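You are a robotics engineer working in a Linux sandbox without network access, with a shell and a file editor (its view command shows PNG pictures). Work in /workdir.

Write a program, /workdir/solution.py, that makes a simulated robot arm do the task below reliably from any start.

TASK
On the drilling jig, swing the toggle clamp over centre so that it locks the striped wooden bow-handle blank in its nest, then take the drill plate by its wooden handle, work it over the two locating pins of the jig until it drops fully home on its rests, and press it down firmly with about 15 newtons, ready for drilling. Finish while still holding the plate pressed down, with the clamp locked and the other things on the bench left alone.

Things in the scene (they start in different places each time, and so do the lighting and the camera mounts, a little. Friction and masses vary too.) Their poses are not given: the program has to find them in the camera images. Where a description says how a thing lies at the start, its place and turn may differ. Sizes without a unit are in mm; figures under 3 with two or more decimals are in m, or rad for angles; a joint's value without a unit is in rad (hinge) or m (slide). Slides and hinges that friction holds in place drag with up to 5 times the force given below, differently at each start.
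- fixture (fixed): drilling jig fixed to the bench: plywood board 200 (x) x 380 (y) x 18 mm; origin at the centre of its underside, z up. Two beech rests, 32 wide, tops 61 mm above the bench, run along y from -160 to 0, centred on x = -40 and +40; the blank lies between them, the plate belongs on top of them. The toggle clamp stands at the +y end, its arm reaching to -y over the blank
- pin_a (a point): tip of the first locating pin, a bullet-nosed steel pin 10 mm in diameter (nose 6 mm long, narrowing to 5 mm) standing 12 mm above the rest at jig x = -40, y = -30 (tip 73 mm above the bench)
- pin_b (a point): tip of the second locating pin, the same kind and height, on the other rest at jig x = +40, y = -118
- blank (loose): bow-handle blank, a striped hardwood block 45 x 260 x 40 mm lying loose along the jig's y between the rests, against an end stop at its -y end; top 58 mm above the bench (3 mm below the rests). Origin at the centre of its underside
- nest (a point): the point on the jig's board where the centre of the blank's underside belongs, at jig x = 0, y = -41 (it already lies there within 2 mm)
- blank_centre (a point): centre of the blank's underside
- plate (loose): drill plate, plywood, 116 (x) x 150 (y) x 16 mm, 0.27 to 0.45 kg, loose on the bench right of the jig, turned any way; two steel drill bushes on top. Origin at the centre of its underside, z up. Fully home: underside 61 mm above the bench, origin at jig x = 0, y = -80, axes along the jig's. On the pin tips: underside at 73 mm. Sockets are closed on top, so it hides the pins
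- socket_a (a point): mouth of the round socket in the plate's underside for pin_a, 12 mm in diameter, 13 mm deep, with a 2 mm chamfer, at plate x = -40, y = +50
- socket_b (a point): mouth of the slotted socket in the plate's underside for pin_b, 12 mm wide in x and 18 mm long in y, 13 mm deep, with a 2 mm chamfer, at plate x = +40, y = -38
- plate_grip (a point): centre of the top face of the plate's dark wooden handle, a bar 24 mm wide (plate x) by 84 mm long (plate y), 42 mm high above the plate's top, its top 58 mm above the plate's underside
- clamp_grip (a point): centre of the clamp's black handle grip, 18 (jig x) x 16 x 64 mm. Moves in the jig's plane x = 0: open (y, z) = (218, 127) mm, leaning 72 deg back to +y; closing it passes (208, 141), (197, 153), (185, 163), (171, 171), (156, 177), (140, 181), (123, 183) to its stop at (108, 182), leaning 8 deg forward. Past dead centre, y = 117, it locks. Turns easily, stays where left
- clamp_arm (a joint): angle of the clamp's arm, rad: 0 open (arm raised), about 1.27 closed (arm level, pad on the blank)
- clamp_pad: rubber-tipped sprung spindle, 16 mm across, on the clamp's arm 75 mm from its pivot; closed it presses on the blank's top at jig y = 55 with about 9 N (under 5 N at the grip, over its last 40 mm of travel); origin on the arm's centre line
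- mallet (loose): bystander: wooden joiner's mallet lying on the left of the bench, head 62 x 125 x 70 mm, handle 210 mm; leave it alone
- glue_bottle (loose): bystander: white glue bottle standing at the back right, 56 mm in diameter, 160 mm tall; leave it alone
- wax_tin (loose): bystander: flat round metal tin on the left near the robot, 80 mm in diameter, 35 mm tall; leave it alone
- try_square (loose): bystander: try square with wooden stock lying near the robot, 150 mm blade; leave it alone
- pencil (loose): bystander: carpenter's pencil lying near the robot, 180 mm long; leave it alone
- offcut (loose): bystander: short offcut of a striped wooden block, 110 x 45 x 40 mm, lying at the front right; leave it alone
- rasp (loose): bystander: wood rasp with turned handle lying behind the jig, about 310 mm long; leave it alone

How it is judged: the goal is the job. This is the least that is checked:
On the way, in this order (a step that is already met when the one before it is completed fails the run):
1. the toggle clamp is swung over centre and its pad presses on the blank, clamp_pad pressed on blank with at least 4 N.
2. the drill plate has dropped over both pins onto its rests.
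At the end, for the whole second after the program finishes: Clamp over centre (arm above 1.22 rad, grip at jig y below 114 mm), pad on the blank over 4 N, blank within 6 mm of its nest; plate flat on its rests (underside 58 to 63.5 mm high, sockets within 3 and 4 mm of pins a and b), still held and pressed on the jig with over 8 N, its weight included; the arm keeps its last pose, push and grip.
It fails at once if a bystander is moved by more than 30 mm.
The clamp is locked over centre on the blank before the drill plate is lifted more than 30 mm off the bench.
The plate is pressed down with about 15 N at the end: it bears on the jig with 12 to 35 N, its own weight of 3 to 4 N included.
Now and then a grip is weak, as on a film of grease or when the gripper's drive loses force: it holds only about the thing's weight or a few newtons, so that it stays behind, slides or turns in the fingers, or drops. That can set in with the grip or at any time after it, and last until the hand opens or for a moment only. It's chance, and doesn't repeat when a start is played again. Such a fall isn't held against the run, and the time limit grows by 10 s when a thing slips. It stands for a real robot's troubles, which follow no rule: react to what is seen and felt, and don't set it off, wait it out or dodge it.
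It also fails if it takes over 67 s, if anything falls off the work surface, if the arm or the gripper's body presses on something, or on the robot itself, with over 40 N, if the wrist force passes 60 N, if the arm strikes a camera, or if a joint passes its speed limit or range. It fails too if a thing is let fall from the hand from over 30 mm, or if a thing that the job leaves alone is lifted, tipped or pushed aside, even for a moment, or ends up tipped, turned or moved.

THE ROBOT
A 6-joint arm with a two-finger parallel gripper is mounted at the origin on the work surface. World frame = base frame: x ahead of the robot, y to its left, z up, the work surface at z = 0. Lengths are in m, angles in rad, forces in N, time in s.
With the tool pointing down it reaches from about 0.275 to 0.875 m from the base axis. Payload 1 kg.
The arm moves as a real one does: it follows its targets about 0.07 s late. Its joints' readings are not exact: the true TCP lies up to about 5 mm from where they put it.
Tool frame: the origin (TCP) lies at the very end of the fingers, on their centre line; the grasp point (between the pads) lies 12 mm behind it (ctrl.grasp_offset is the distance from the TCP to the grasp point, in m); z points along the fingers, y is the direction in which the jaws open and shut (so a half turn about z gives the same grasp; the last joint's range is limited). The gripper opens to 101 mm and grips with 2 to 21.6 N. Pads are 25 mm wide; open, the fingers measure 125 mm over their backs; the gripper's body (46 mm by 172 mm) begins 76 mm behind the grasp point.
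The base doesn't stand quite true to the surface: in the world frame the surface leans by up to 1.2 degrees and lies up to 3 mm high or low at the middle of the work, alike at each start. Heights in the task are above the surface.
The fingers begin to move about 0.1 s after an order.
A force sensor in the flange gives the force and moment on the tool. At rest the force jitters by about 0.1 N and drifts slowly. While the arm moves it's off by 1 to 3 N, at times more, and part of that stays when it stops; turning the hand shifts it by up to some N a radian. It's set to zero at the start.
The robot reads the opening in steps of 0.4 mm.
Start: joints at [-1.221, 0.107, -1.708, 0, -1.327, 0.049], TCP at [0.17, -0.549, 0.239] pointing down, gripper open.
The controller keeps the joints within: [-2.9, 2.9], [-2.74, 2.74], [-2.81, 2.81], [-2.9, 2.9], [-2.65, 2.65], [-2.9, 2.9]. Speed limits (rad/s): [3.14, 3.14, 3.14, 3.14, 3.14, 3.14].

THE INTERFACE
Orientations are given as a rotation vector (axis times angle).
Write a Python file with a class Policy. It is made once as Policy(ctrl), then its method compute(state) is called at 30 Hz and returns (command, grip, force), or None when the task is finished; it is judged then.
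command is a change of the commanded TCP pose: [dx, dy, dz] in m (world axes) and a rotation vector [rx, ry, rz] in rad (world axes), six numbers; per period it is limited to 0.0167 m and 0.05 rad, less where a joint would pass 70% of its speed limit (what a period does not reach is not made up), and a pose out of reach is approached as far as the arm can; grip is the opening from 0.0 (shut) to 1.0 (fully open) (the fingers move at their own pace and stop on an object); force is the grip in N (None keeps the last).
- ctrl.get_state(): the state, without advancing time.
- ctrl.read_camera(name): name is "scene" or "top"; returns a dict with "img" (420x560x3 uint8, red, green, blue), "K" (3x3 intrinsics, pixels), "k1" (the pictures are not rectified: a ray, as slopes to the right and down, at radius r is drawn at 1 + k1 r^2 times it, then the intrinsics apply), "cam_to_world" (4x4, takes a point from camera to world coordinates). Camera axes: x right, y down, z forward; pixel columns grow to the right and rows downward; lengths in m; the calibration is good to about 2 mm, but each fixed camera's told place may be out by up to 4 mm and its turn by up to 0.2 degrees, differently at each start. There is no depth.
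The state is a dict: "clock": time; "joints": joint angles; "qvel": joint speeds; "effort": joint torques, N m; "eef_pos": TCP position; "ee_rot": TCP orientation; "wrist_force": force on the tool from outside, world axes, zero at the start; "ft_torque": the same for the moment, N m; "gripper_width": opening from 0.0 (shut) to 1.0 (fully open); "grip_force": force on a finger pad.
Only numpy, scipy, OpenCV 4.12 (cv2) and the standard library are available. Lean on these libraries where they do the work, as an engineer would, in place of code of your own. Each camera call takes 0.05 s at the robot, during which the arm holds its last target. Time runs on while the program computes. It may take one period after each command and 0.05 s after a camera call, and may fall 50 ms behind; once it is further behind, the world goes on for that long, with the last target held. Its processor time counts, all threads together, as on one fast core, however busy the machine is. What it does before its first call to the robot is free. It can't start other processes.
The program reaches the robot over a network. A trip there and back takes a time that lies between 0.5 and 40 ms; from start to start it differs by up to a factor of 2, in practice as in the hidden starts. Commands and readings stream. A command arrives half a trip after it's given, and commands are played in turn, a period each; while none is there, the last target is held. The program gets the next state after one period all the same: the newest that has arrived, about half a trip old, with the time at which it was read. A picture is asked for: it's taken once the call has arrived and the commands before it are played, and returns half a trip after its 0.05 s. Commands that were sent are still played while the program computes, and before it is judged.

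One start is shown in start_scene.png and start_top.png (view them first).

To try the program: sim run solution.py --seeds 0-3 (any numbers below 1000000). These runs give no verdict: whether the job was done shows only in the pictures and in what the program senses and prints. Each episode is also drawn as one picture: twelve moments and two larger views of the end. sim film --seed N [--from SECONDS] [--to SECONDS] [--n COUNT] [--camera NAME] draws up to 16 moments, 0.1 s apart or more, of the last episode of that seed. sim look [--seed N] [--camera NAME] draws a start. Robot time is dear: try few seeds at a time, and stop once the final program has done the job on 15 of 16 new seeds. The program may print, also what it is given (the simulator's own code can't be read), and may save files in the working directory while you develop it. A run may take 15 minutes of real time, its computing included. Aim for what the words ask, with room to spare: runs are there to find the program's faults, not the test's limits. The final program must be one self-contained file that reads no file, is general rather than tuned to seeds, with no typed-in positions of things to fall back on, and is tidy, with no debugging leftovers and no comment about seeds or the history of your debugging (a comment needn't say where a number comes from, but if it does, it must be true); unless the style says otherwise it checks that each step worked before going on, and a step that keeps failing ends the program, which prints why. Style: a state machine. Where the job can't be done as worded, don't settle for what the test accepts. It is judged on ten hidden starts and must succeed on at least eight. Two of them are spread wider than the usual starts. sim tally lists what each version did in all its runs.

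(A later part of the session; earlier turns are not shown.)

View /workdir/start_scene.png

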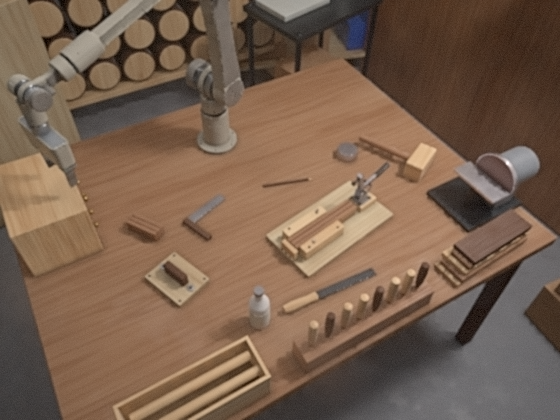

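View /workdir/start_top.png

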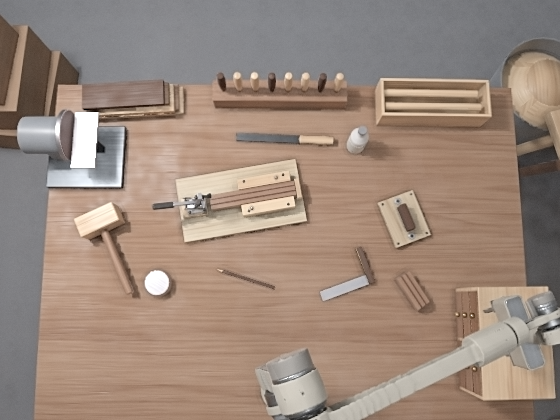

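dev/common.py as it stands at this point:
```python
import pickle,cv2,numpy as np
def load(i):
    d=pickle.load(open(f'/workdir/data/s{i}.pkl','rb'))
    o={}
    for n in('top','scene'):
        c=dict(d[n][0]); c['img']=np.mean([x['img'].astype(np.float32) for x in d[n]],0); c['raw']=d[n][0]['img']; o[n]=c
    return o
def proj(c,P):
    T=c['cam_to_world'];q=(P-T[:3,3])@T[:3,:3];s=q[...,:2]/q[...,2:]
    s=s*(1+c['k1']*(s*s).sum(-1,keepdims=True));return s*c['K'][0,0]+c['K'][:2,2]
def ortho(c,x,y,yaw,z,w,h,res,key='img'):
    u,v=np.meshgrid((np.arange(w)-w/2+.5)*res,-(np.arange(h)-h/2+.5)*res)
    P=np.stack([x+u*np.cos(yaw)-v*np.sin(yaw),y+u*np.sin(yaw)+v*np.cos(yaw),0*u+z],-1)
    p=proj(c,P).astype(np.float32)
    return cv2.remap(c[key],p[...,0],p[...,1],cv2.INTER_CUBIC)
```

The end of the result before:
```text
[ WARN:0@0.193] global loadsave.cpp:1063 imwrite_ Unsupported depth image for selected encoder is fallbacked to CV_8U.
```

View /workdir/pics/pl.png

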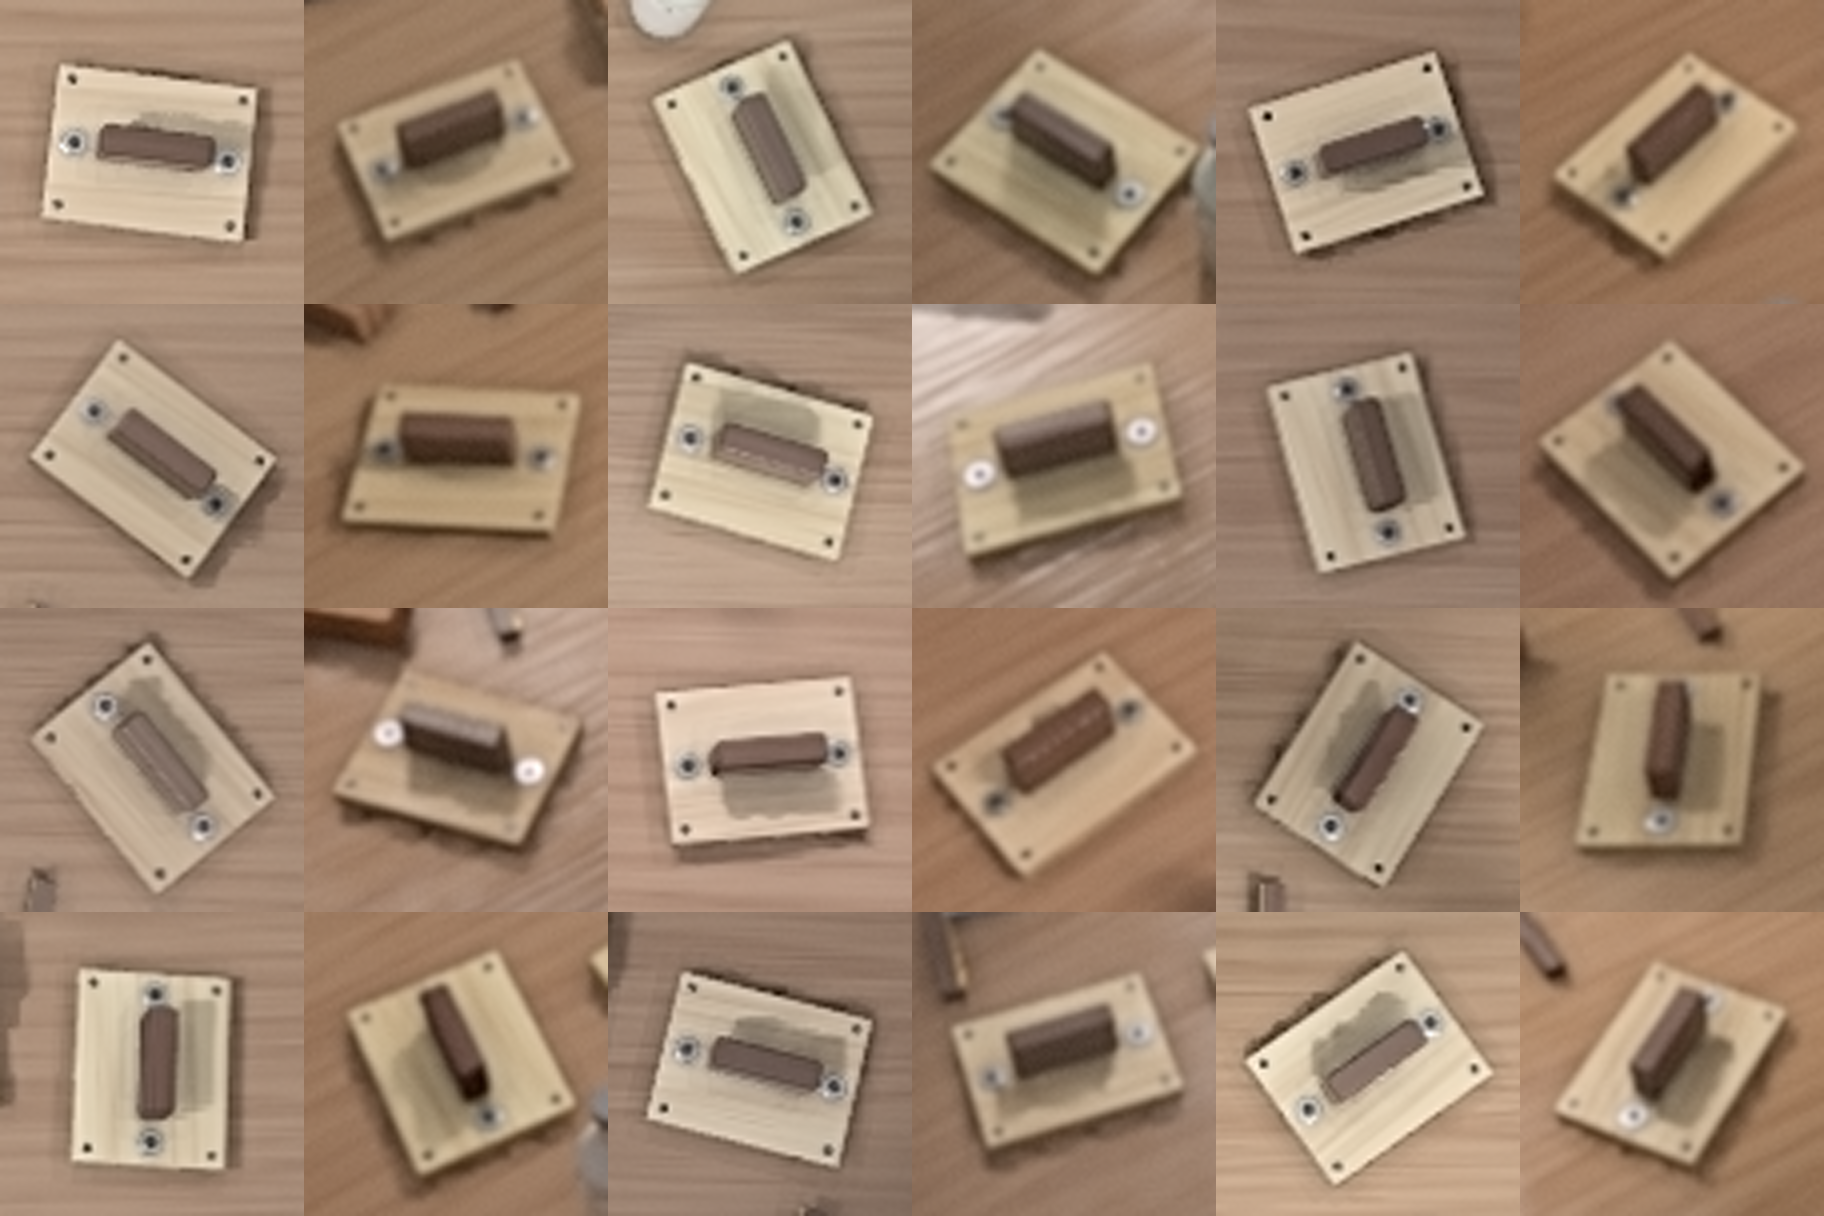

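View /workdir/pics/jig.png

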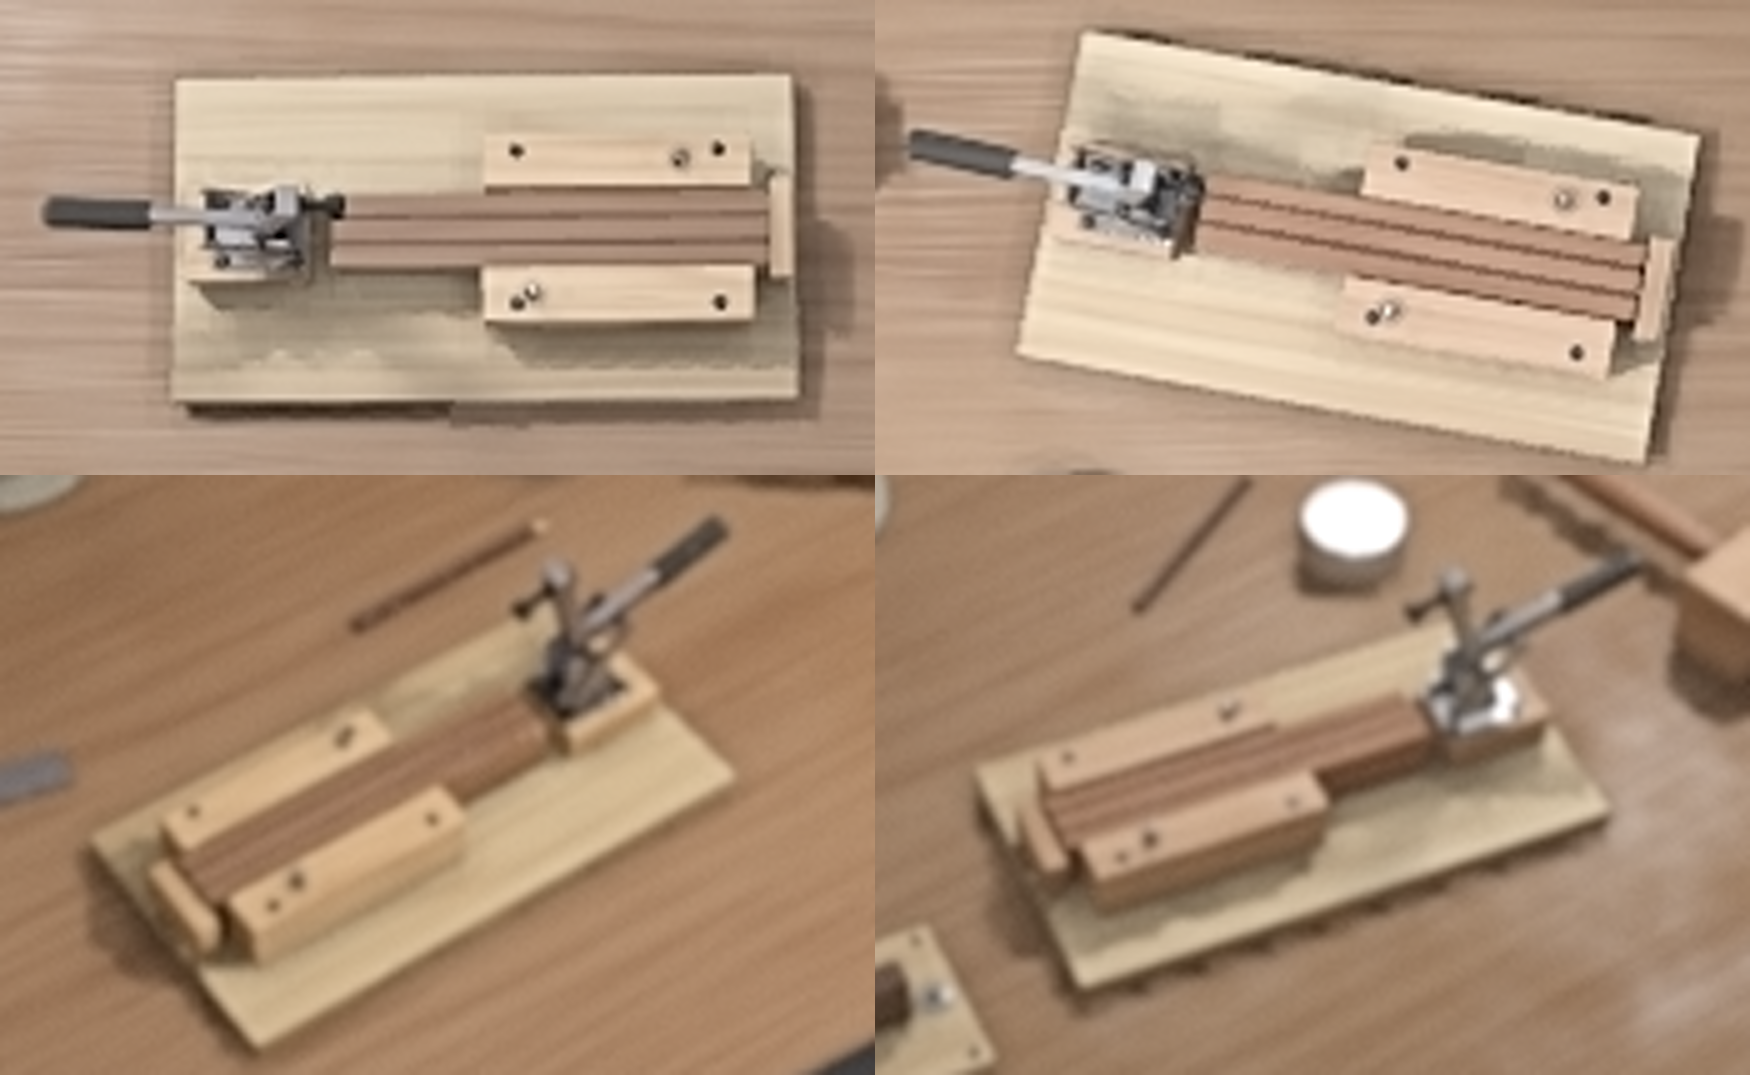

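```bash
cd /workdir; cat > dev/explore.py <<'E'
import sys;sys.path.insert(0,'/workdir/dev')
from common import *
from scipy.optimize import least_squares
from scipy.ndimage import map_coordinates
def unproj(c,p,z):
    s=(np.asarray(p,float)-c['K'][:2,2])/c['K'][0,0];u=s.copy()
    for _ in range(8):u=s/(1+c['k1']*(u*u).sum(-1,keepdims=True))
    d=np.concatenate([u,np.ones_like(u[...,:1])],-1)@c['cam_to_world'][:3,:3].T;o=c['cam_to_world'][:3,3]
    return o+d*((z-o[2])/d[...,2:])
if __name__=='__main__':
  rows=[]
  for i in range(12):
    d=load(i);r=[]
    for n in('top','scene'):
        o=ortho(d[n],.55,-.1,-np.pi/2,.017,500,250,.002)
        L=np.log(o+4);y=L[...,1]-.65*L[...,0]-.35*L[...,2]
        r+=[np.clip((y-np.median(y))*1500+60,0,255)]
    rows.append(np.hstack(r))
  cv2.imwrite('pics/y.png',np.hstack([np.vstack(rows[:6]),np.vstack(rows[6:])]).astype(np.uint8))
E
python3 dev/explore.py
```

View /workdir/pics/y.png

```text
/workdir/dev/explore.py:16: RuntimeWarning: invalid value encountered in log
  L=np.log(o+4);y=L[...,1]-.65*L[...,0]-.35*L[...,2]
/workdir/dev/explore.py:19: RuntimeWarning: invalid value encountered in cast
  cv2.imwrite('pics/y.png',np.hstack([np.vstack(rows[:6]),np.vstack(rows[6:])]).astype(np.uint8))
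```

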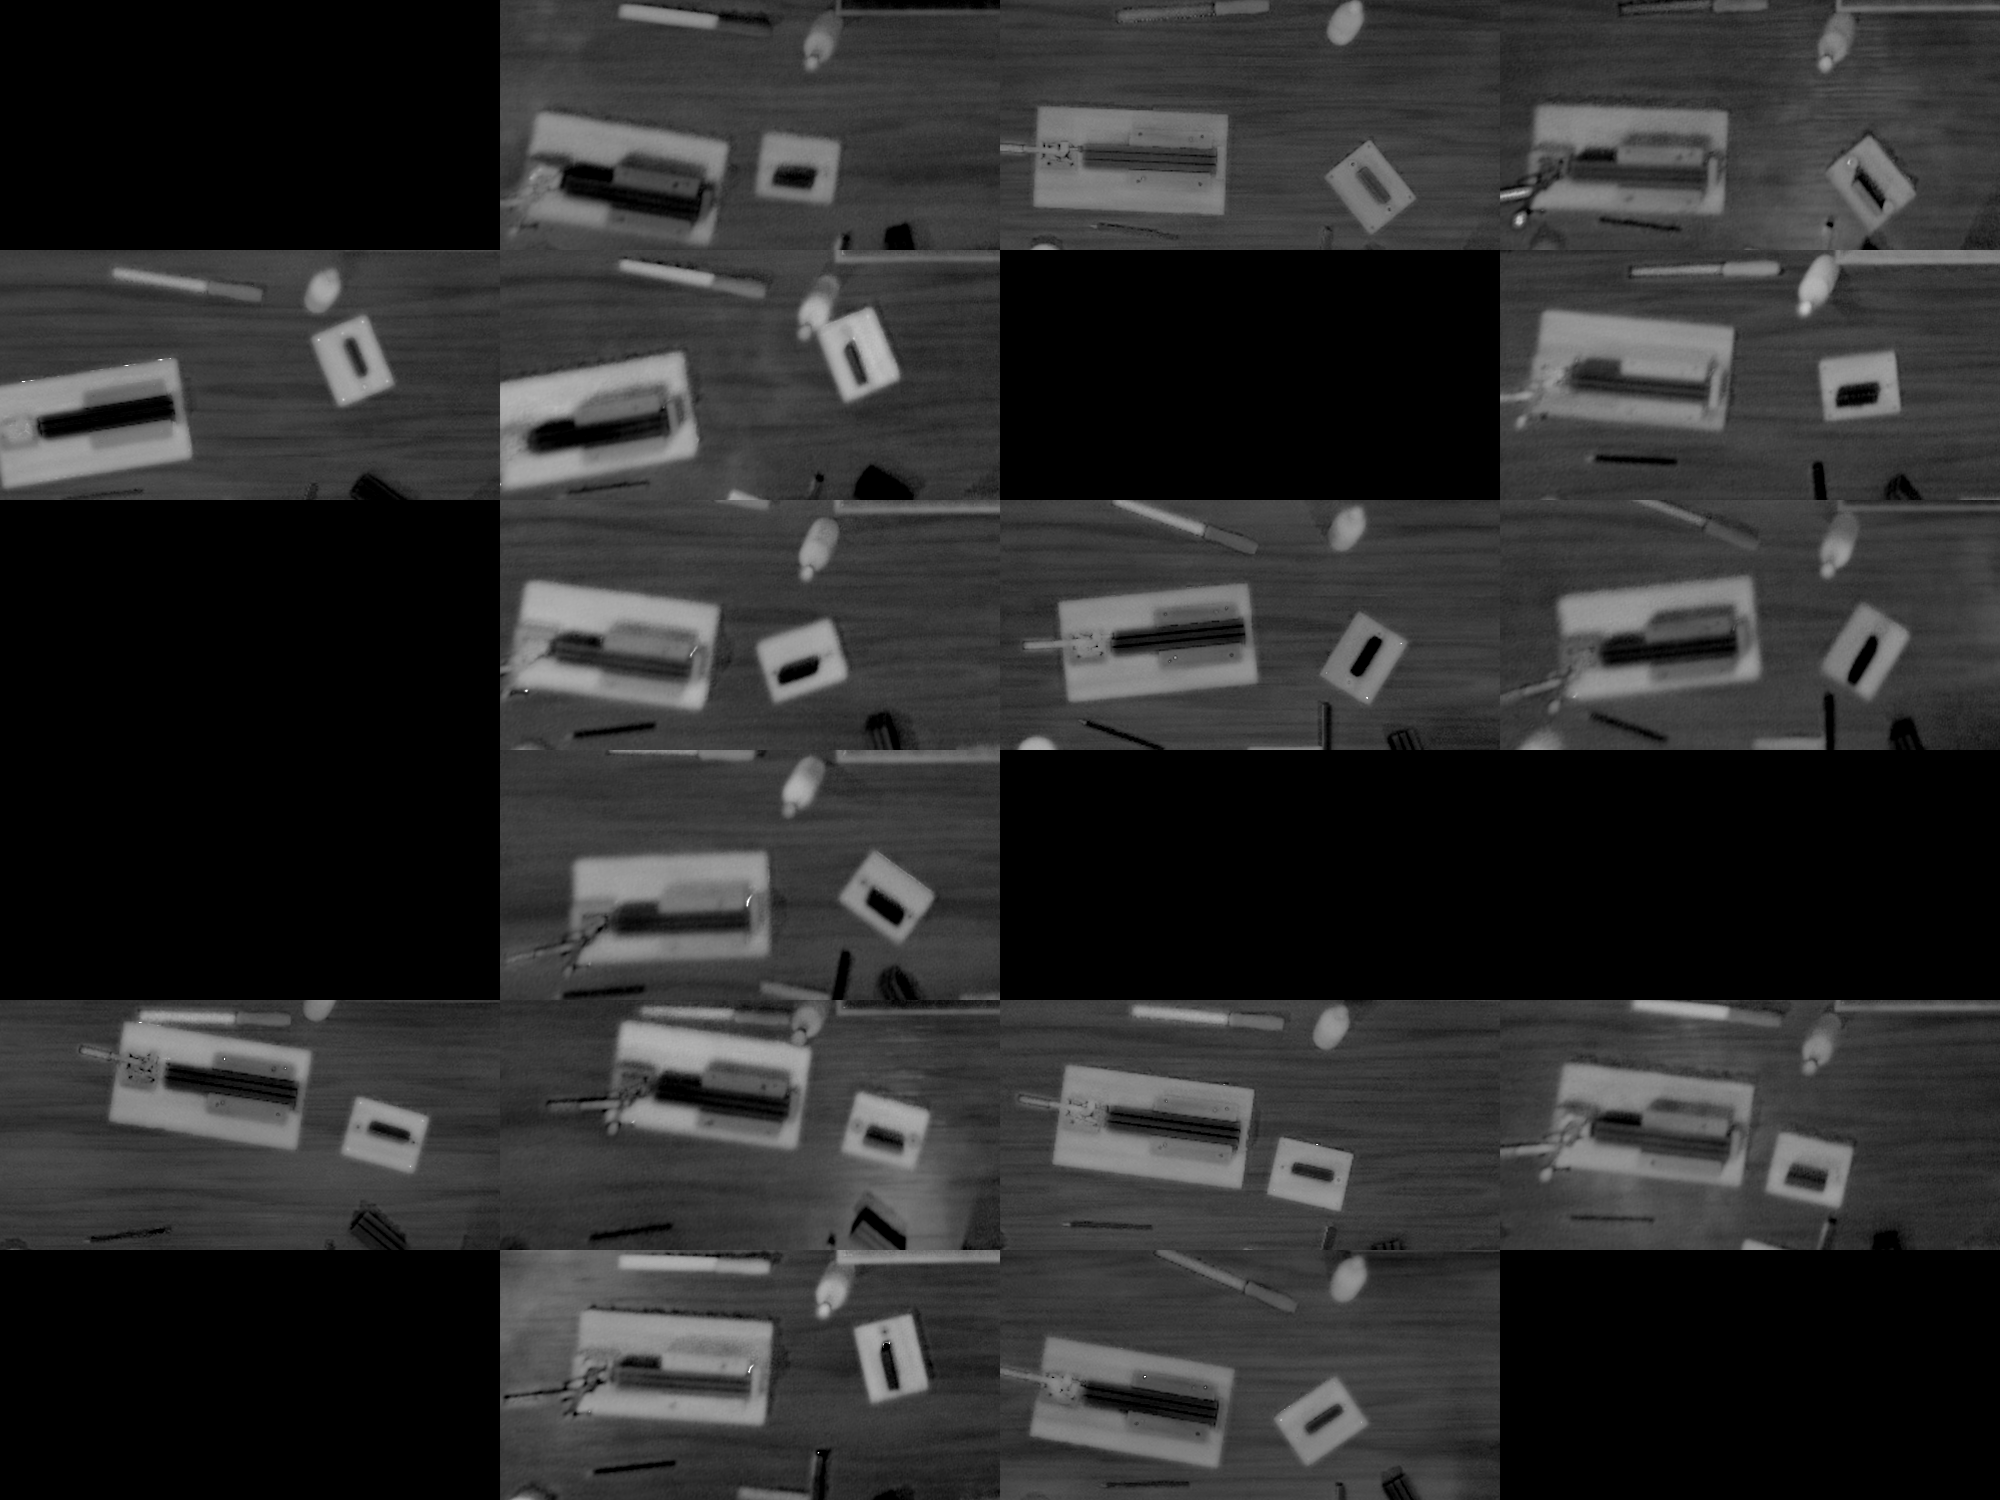

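```bash
cd /workdir; cat > dev/e2.py <<'E'
import sys;sys.path.insert(0,'/workdir/dev')
from common import *
from scipy.optimize import minimize
from scipy.ndimage import map_coordinates
def yel(img):
    L=np.log(np.maximum(img,0)+6);return L[...,1]-.65*L[...,0]-.35*L[...,2]
def rz(a):return np.array([[np.cos(a),-np.sin(a),0],[np.sin(a),np.cos(a),0],[0,0,1]])
def coarse(c,w,l,hw,hl,angs):
    res=.004
    o=ortho(c,.55,-.1,0,.017,200,300,res,'y');best=(-9,)
    n=int(np.hypot(w,l)/res/2)+5
    u,v=np.meshgrid(np.arange(-n,n+1)*res,-np.arange(-n,n+1)*res)
    for a in angs:
        x=u*np.cos(a)+v*np.sin(a);y=-u*np.sin(a)+v*np.cos(a)
        ins=(abs(x)<w/2)&(abs(y)<l/2);h=(abs(x)<hw/2)&(abs(y)<hl/2);out=(abs(x)<w/2+.016)&(abs(y)<l/2+.016)&~ins
        p=ins&~h;m=out|h
        k=(p/p.sum()-m/m.sum()).astype(np.float32)
        r=cv2.filter2D(o,-1,k);_,s,_,q=cv2.minMaxLoc(r)
        if s>best[0]:best=(s,.55+(q[0]-99.5)*res,-.1-(q[1]-149.5)*res,a)
    return best
def fine(c,p,w,l,z):
    t=np.linspace(-.45,.45,30)
    P=[];N=[]
    for s in(-1,1):
        P+=[[s*w/2,a*l,z] for a in t]+[[a*w,s*l/2,z] for a in t];N+=[[s,0,0]]*30+[[0,s,0]]*30
    P=np.array(P);N=np.array(N)
    g=cv2.GaussianBlur(c['y'],(0,0),.8)
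    def f(q):
        R=rz(q[2]*10);o=np.r_[q[:2],0]
        a=proj(c,(P-.002*N)@R.T+o);b=proj(c,(P+.002*N)@R.T+o)
        return -(map_coordinates(g,a.T[::-1],order=1)-map_coordinates(g,b.T[::-1],order=1)).mean()
    q=np.array([p[0],p[1],p[2]/10])
    r=minimize(f,q,method='Nelder-Mead',options=dict(initial_simplex=np.vstack([q,q+np.eye(3)*.003]),xatol=1e-5))
    return r.x*[1,1,10]
if __name__=='__main__':
  A=[];B=[];J=[];out={}
  for i in range(12):
    d=load(i)
    for c in d.values():c['y']=yel(c['img'])
    b=coarse(d['top'],.116,.15,.024,.084,np.radians(np.arange(-90,90,6)))
    j=coarse(d['top'],.2,.38,.045,.26,np.radians(np.arange(-30,30,3)))
    p={n:fine(d[n],b[1:],.116,.15,.016) for n in d};q={n:fine(d[n],j[1:],.2,.38,.018) for n in d}
    out[i]=(p,q)
    print(i,np.round(b[0],3),np.round(j[0],3),p['top'].round(3),((p['scene']-p['top'])*1000).round(1),q['top'].round(3),((q['scene']-q['top'])*1000).round(1))
    A.append(ortho(d['top'],*p['top'],.016,280,340,.0005));B.append(ortho(d['scene'],*p['scene'],.016,280,340,.0005))
    J.append(ortho(d['top'],*q['top'],.061,440,1000,.0005))
  pickle.dump(out,open('data/e2.pkl','wb'))
  cv2.imwrite('pics/pl.png',np.vstack([np.hstack(A[:6]),np.hstack(A[6:]),np.hstack(B[:6]),np.hstack(B[6:])]).clip(0,255).astype(np.uint8)[...,::-1])
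  cv2.imwrite('pics/jig.png',np.hstack([np.mean(J,0)]+J[:3]).clip(0,255).astype(np.uint8)[...,::-1])
E
python3 dev/e2.py
```

View /workdir/pics/pl.png

View /workdir/pics/jig.png

```text
0 0.039 0.037 [ 0.47  -0.195 -0.132] [-7.7 -1.7  7.6] [ 0.456  0.149 -0.176] [-8.5 -2.2  3.2]
1 0.047 0.051 [ 0.578 -0.306 -1.186] [ 17.9 -13.5   5.9] [0.454 0.22  0.165] [ 10.9 -14.9   3.8]
2 0.051 0.045 [ 0.478 -0.207  0.319] [0.6 1.2 1.9] [ 0.517  0.166 -0.15 ] [-3.6 -2.6 13.4]
3 0.038 0.036 [ 0.498 -0.374 -0.639] [10.5 -2.9  4.1] [0.482 0.056 0.03 ] [ 5.2 -3.3 10.5]
4 0.041 0.039 [ 0.531 -0.371 -0.276] [ 9.4 -1.2  8.8] [ 0.628 -0.021 -0.155] [4.6 0.6 1.9]
5 0.045 0.041 [ 0.576 -0.377 -1.344] [ 8.  -6.4  3.4] [ 0.565  0.058 -0.082] [ 3.2 -6.9 16.5]
6 0.03 0.032 [ 0.425 -0.341 -0.89 ] [ 8.9 -1.2  3.1] [ 0.479  0.138 -0.044] [ 3.9  0.2 13.1]
7 0.049 0.034 [0.944 0.122 0.01 ] [  6.5  21.2 -51.3] [ 0.56   0.13  -0.099] [ 1.8 -0.6  6.4]
8 0.041 0.039 [ 0.483 -0.328  1.017] [ 15.3  -4.1 -12.5] [0.515 0.084 0.101] [10.7 -8.2  9.3]
9 0.054 0.043 [ 0.541 -0.304  1.479] [-2.9 -0.6 -2.4] [0.597 0.014 0.096] [-1.8 -4.1 17. ]
10 0.044 0.04 [ 0.452 -0.221 -0.231] [ 8.6  0.8 -3.7] [ 0.546  0.093 -0.13 ] [6.2 0.  8.2]
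11 0.038 0.036 [ 0.458 -0.242  0.594] [ 5.4 -4.9  7.7] [ 0.495  0.135 -0.169] [ 0.7 -5.3  2.7]
```

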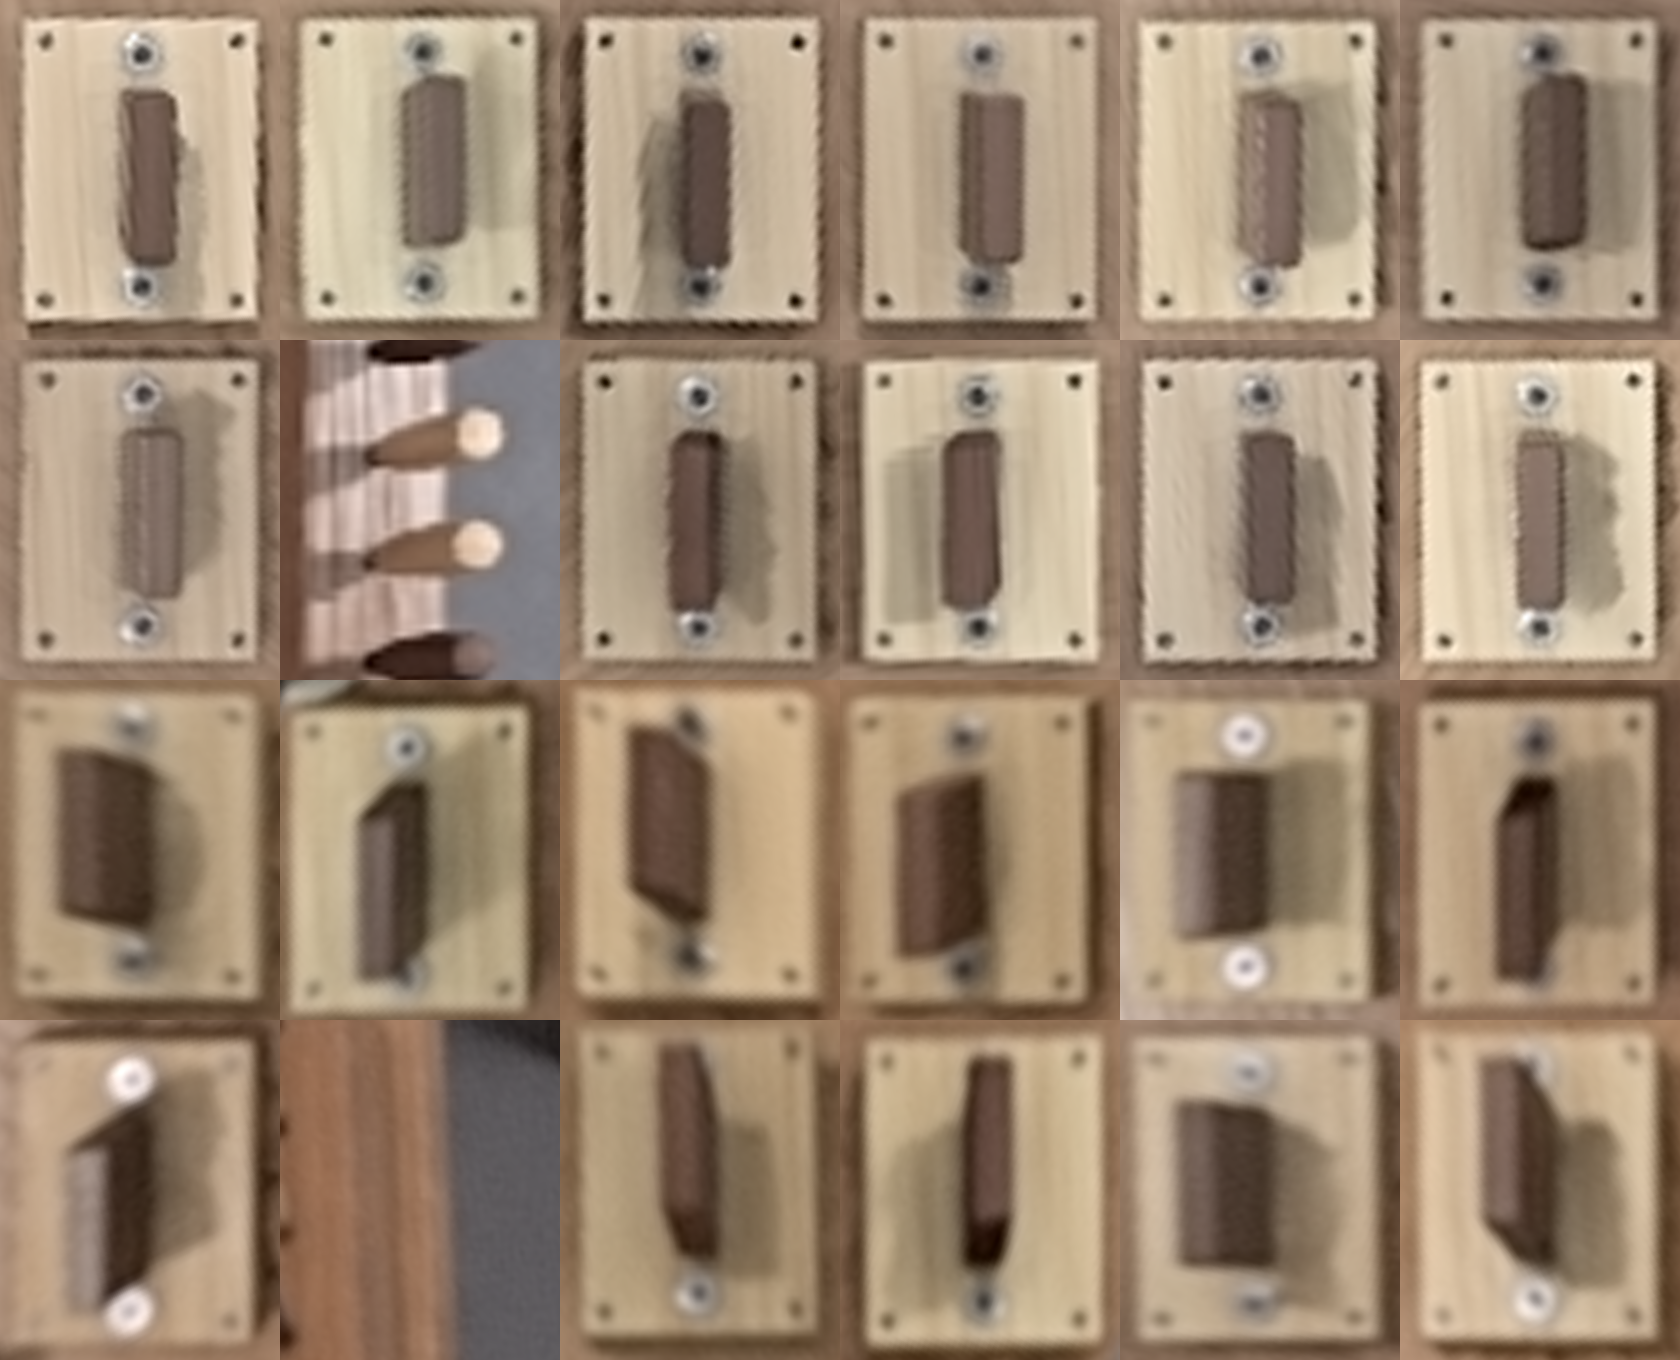

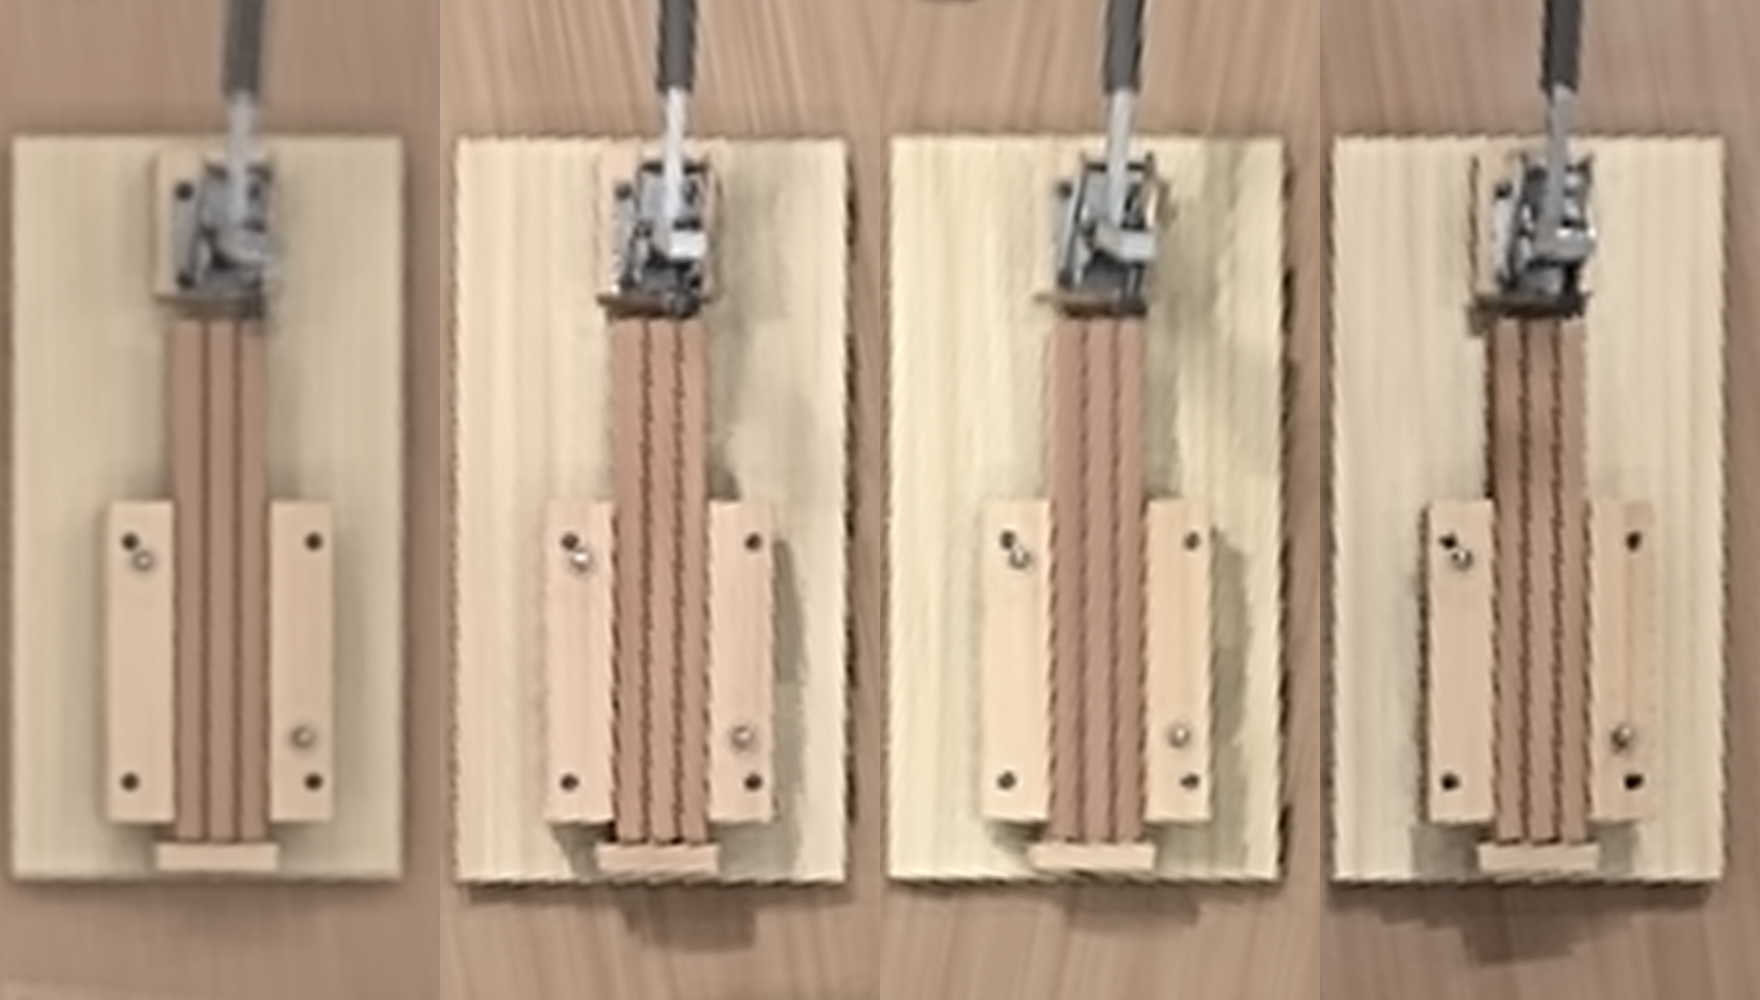

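```bash
cd /workdir; cat > dev/e3.py <<'E'
import sys;sys.path.insert(0,'/workdir/dev')
from e2 import *
from explore import unproj
out=pickle.load(open('data/e2.pkl','rb'))
PS=np.array([[x,y,.016] for x in(-.048,.048) for y in(-.065,.065)])
JS=np.array([[.046,-.02,.061],[.046,-.14,.061],[-.046,-.14,.061]])
def dots(img):
    g=np.log(img.mean(2)+10)
    g=cv2.GaussianBlur(g,(0,0),.5)
    b=cv2.morphologyEx(g,cv2.MORPH_BLACKHAT,cv2.getStructuringElement(cv2.MORPH_ELLIPSE,(5,5)))
    return cv2.GaussianBlur(b,(0,0),.7)
def fit(c,p,S):
    g=c['d']
    best=max(((dx,dy) for dx in np.arange(-.006,.0061,.002) for dy in np.arange(-.006,.0061,.002)),key=lambda e:np.sqrt(map_coordinates(g,proj(c,S@rz(p[2]).T+[p[0]+e[0],p[1]+e[1],0]).T[::-1],order=1)).sum())
    px=proj(c,S@rz(p[2]).T+[p[0]+best[0],p[1]+best[1],0]);o=[];v=[]
    for q in px:
        r=minimize(lambda q:-map_coordinates(g,q[::-1,None],order=3,prefilter=False)[0],q,method='Nelder-Mead',options=dict(initial_simplex=np.vstack([q,q+np.eye(2)*.5])))
        o.append(r.x);v.append(-r.fun)
    return np.array(o),np.array(v)
def ray(c,p):
    o=c['cam_to_world'][:3,3];d=unproj(c,p,0)-o;return o,d/np.linalg.norm(d)
rows=[];vis=[];loc={'p':[],'j':[]}
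for i in range(12):
    if i==7:continue
    d=load(i)
    for c in d.values():c['d']=dots(c['img'])
    if i<2:vis.append(np.hstack([d[n]['d'] for n in d]))
    for k,(pp,S) in enumerate(zip(out[i],(PS,JS))):
        m={n:fit(d[n],pp[n],S) for n in d};s=''
        for n in d:
            W=np.array([unproj(d[n],q,S[0,2]) for q in m[n][0]])[:,:2];A=S[:,:2]-S[:,:2].mean(0);B=W-W.mean(0)
            a=np.arctan2((A[:,0]*B[:,1]-A[:,1]*B[:,0]).sum(),(A*B).sum());r=B@rz(a)[:2,:2]-A
            if n=='top':loc['pj'[k]].append(r)
            s+=f' {n} yaw {np.degrees(a):.2f} (edge {np.degrees(pp[n][2]):.2f}) rms {r.std()*1e3:.2f} v {m[n][1].round(2)}'
        X=[]
        for a,b in zip(m['top'][0],m['scene'][0]):
            (o1,d1),(o2,d2)=ray(d['top'],a),ray(d['scene'],b);t=np.linalg.lstsq(np.c_[d1,-d2],o2-o1,rcond=None)[0]
            X.append((o1+t[0]*d1+o2+t[1]*d2)/2-[0,0,S[0,2]])
        rows+= [np.r_[x,i,k] for x in X]
        print(i,'pj'[k],s,'z',(np.array(X)[:,2]*1e3).round(1))
R=np.array(rows);ids=np.unique(R[:,3])
A=np.c_[R[:,0]-.5,R[:,1],(R[:,3:4]==ids)*1.];c=np.linalg.lstsq(A,R[:,2],rcond=None)[0];print(c[:2],c[2:].mean(),c[2:].std(),(A@c-R[:,2]).std())
for k in loc:print(np.mean(loc[k],0)*1e3)
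cv2.imwrite('pics/y.png',cv2.resize((np.vstack(vis)*900).clip(0,255).astype(np.uint8),None,fx=1.6,fy=1.6))
E
python3 dev/e3.py
```

```text
0 p  top yaw -7.73 (edge -7.58) rms 0.29 v [0.36 0.35 0.33 0.43] scene yaw -7.47 (edge -7.15) rms 0.30 v [0.1  0.08 0.14 0.1 ] z [10.3 11.4  9.4 10.7]
0 j  top yaw -10.10 (edge -10.09) rms 0.05 v [0.51 0.58 0.55] scene yaw -9.78 (edge -9.91) rms 0.57 v [0.07 0.11 0.12] z [15.2 13.4 14.9]
1 p  top yaw -67.58 (edge -67.93) rms 0.53 v [0.32 0.33 0.31 0.29] scene yaw -67.45 (edge -67.60) rms 0.60 v [0.12 0.1  0.14 0.21] z [-14.6 -13.9 -15.1 -15.1]
1 j  top yaw 9.21 (edge 9.47) rms 0.11 v [0.39 0.45 0.5 ] scene yaw 9.70 (edge 9.69) rms 0.92 v [0.04 0.05 0.06] z [-3.6 -6.1 -6.2]
2 p  top yaw 17.96 (edge 18.30) rms 0.32 v [0.45 0.52 0.55 0.63] scene yaw 18.51 (edge 18.40) rms 0.51 v [0.14 0.07 0.15 0.12] z [4.1 4.9 4.2 7.1]
2 j  top yaw -8.50 (edge -8.58) rms 0.23 v [0.66 0.95 0.77] scene yaw -8.07 (edge -7.81) rms 0.38 v [0.15 0.16 0.17] z [10.2  8.2  8.7]
3 p  top yaw -36.86 (edge -36.61) rms 0.21 v [0.4  0.38 0.4  0.28] scene yaw -36.57 (edge -36.38) rms 0.50 v [0.09 0.15 0.18 0.16] z [-4.1 -3.5 -4.3 -3.1]
3 j  top yaw 1.75 (edge 1.71) rms 0.18 v [0.6  0.65 0.64] scene yaw 2.33 (edge 2.31) rms 0.30 v [0.18 0.19 0.16] z [ 1.1 -0.4 -0.7]
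4 p  top yaw -15.75 (edge -15.81) rms 0.57 v [0.37 0.31 0.32 0.33] scene yaw -14.98 (edge -15.31) rms 0.58 v [0.11 0.07 0.11 0.12] z [-5.2 -3.3 -6.3 -2.4]
4 j  top yaw -8.83 (edge -8.89) rms 0.27 v [0.61 0.49 0.51] scene yaw -8.19 (edge -8.78) rms 0.26 v [0.21 0.18 0.18] z [ 0.9 -1.2 -0.7]
5 p  top yaw -76.97 (edge -77.01) rms 0.56 v [0.42 0.34 0.38 0.34] scene yaw -76.51 (edge -76.81) rms 0.24 v [0.16 0.21 0.15 0.2 ] z [-6.5 -7.1 -8.8 -8.7]
5 j  top yaw -4.77 (edge -4.71) rms 0.17 v [0.69 0.6  0.67] scene yaw -3.88 (edge -3.77) rms 0.43 v [0.13 0.15 0.17] z [ 0.7 -1.9 -1.8]
6 p  top yaw -51.12 (edge -50.97) rms 0.29 v [0.36 0.29 0.3  0.34] scene yaw -50.58 (edge -50.79) rms 7.48 v [0.33 0.36 0.28 0.35] z [-49.8 -25.5 -23.  -25.1]
6 j  top yaw -2.33 (edge -2.54) rms 0.14 v [0.46 0.46 0.51] scene yaw -2.28 (edge -1.78) rms 0.40 v [0.09 0.15 0.12] z [ 0.4  0.4 -0.4]
8 p  top yaw 58.13 (edge 58.27) rms 0.40 v [0.45 0.52 0.28 0.42] scene yaw 58.36 (edge 57.55) rms 0.42 v [0.17 0.11 0.12 0.14] z [-11.8 -11.  -11.2 -10.5]
8 j  top yaw 5.76 (edge 5.76) rms 0.22 v [0.48 0.54 0.6 ] scene yaw 5.87 (edge 6.29) rms 0.20 v [0.1  0.19 0.2 ] z [-6.9 -7.7 -7.1]
9 p  top yaw 84.69 (edge 84.74) rms 0.34 v [0.28 0.29 0.36 0.46] scene yaw 85.03 (edge 84.60) rms 0.39 v [0.22 0.12 0.2  0.16] z [2.9 2.7 4.  4.1]
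9 j  top yaw 5.66 (edge 5.48) rms 0.21 v [0.55 0.56 0.54] scene yaw 6.30 (edge 6.45) rms 0.49 v [0.12 0.19 0.2 ] z [8.1 5.7 6.1]
10 p  top yaw -12.94 (edge -13.21) rms 0.48 v [0.36 0.43 0.3  0.32] scene yaw -12.47 (edge -13.42) rms 0.73 v [0.11 0.08 0.12 0.09] z [-6.3 -4.6 -6.1 -3.3]
10 j  top yaw -7.27 (edge -7.46) rms 0.30 v [0.5  0.55 0.45] scene yaw -9.04 (edge -6.99) rms 1.52 v [0.   0.03 0.03] z [-5.9 -0.7 -3.4]
11 p  top yaw 34.54 (edge 34.02) rms 0.29 v [0.34 0.32 0.3  0.41] scene yaw 34.62 (edge 34.46) rms 0.60 v [0.09 0.08 0.13 0.09] z [-5.4 -4.5 -4.7 -3.9]
11 j  top yaw -9.57 (edge -9.70) rms 0.14 v [0.65 0.64 0.49] scene yaw -9.40 (edge -9.54) rms 0.23 v [0.18 0.17 0.16] z [-0.3 -1.2 -0.7]
[0.00770261 0.02292416] 0.0010141189790265964 0.007660397710137381 0.004381975777879937
[[ 0.19068968  0.35704836]
 [ 0.38440698 -0.44234142]
 [-0.25367532  0.35338132]
 [-0.32142133 -0.26808826]]
[[ 0.0390659   0.02423715]
 [-0.20827556  0.02671837]
 [ 0.16920966 -0.05095552]]
```

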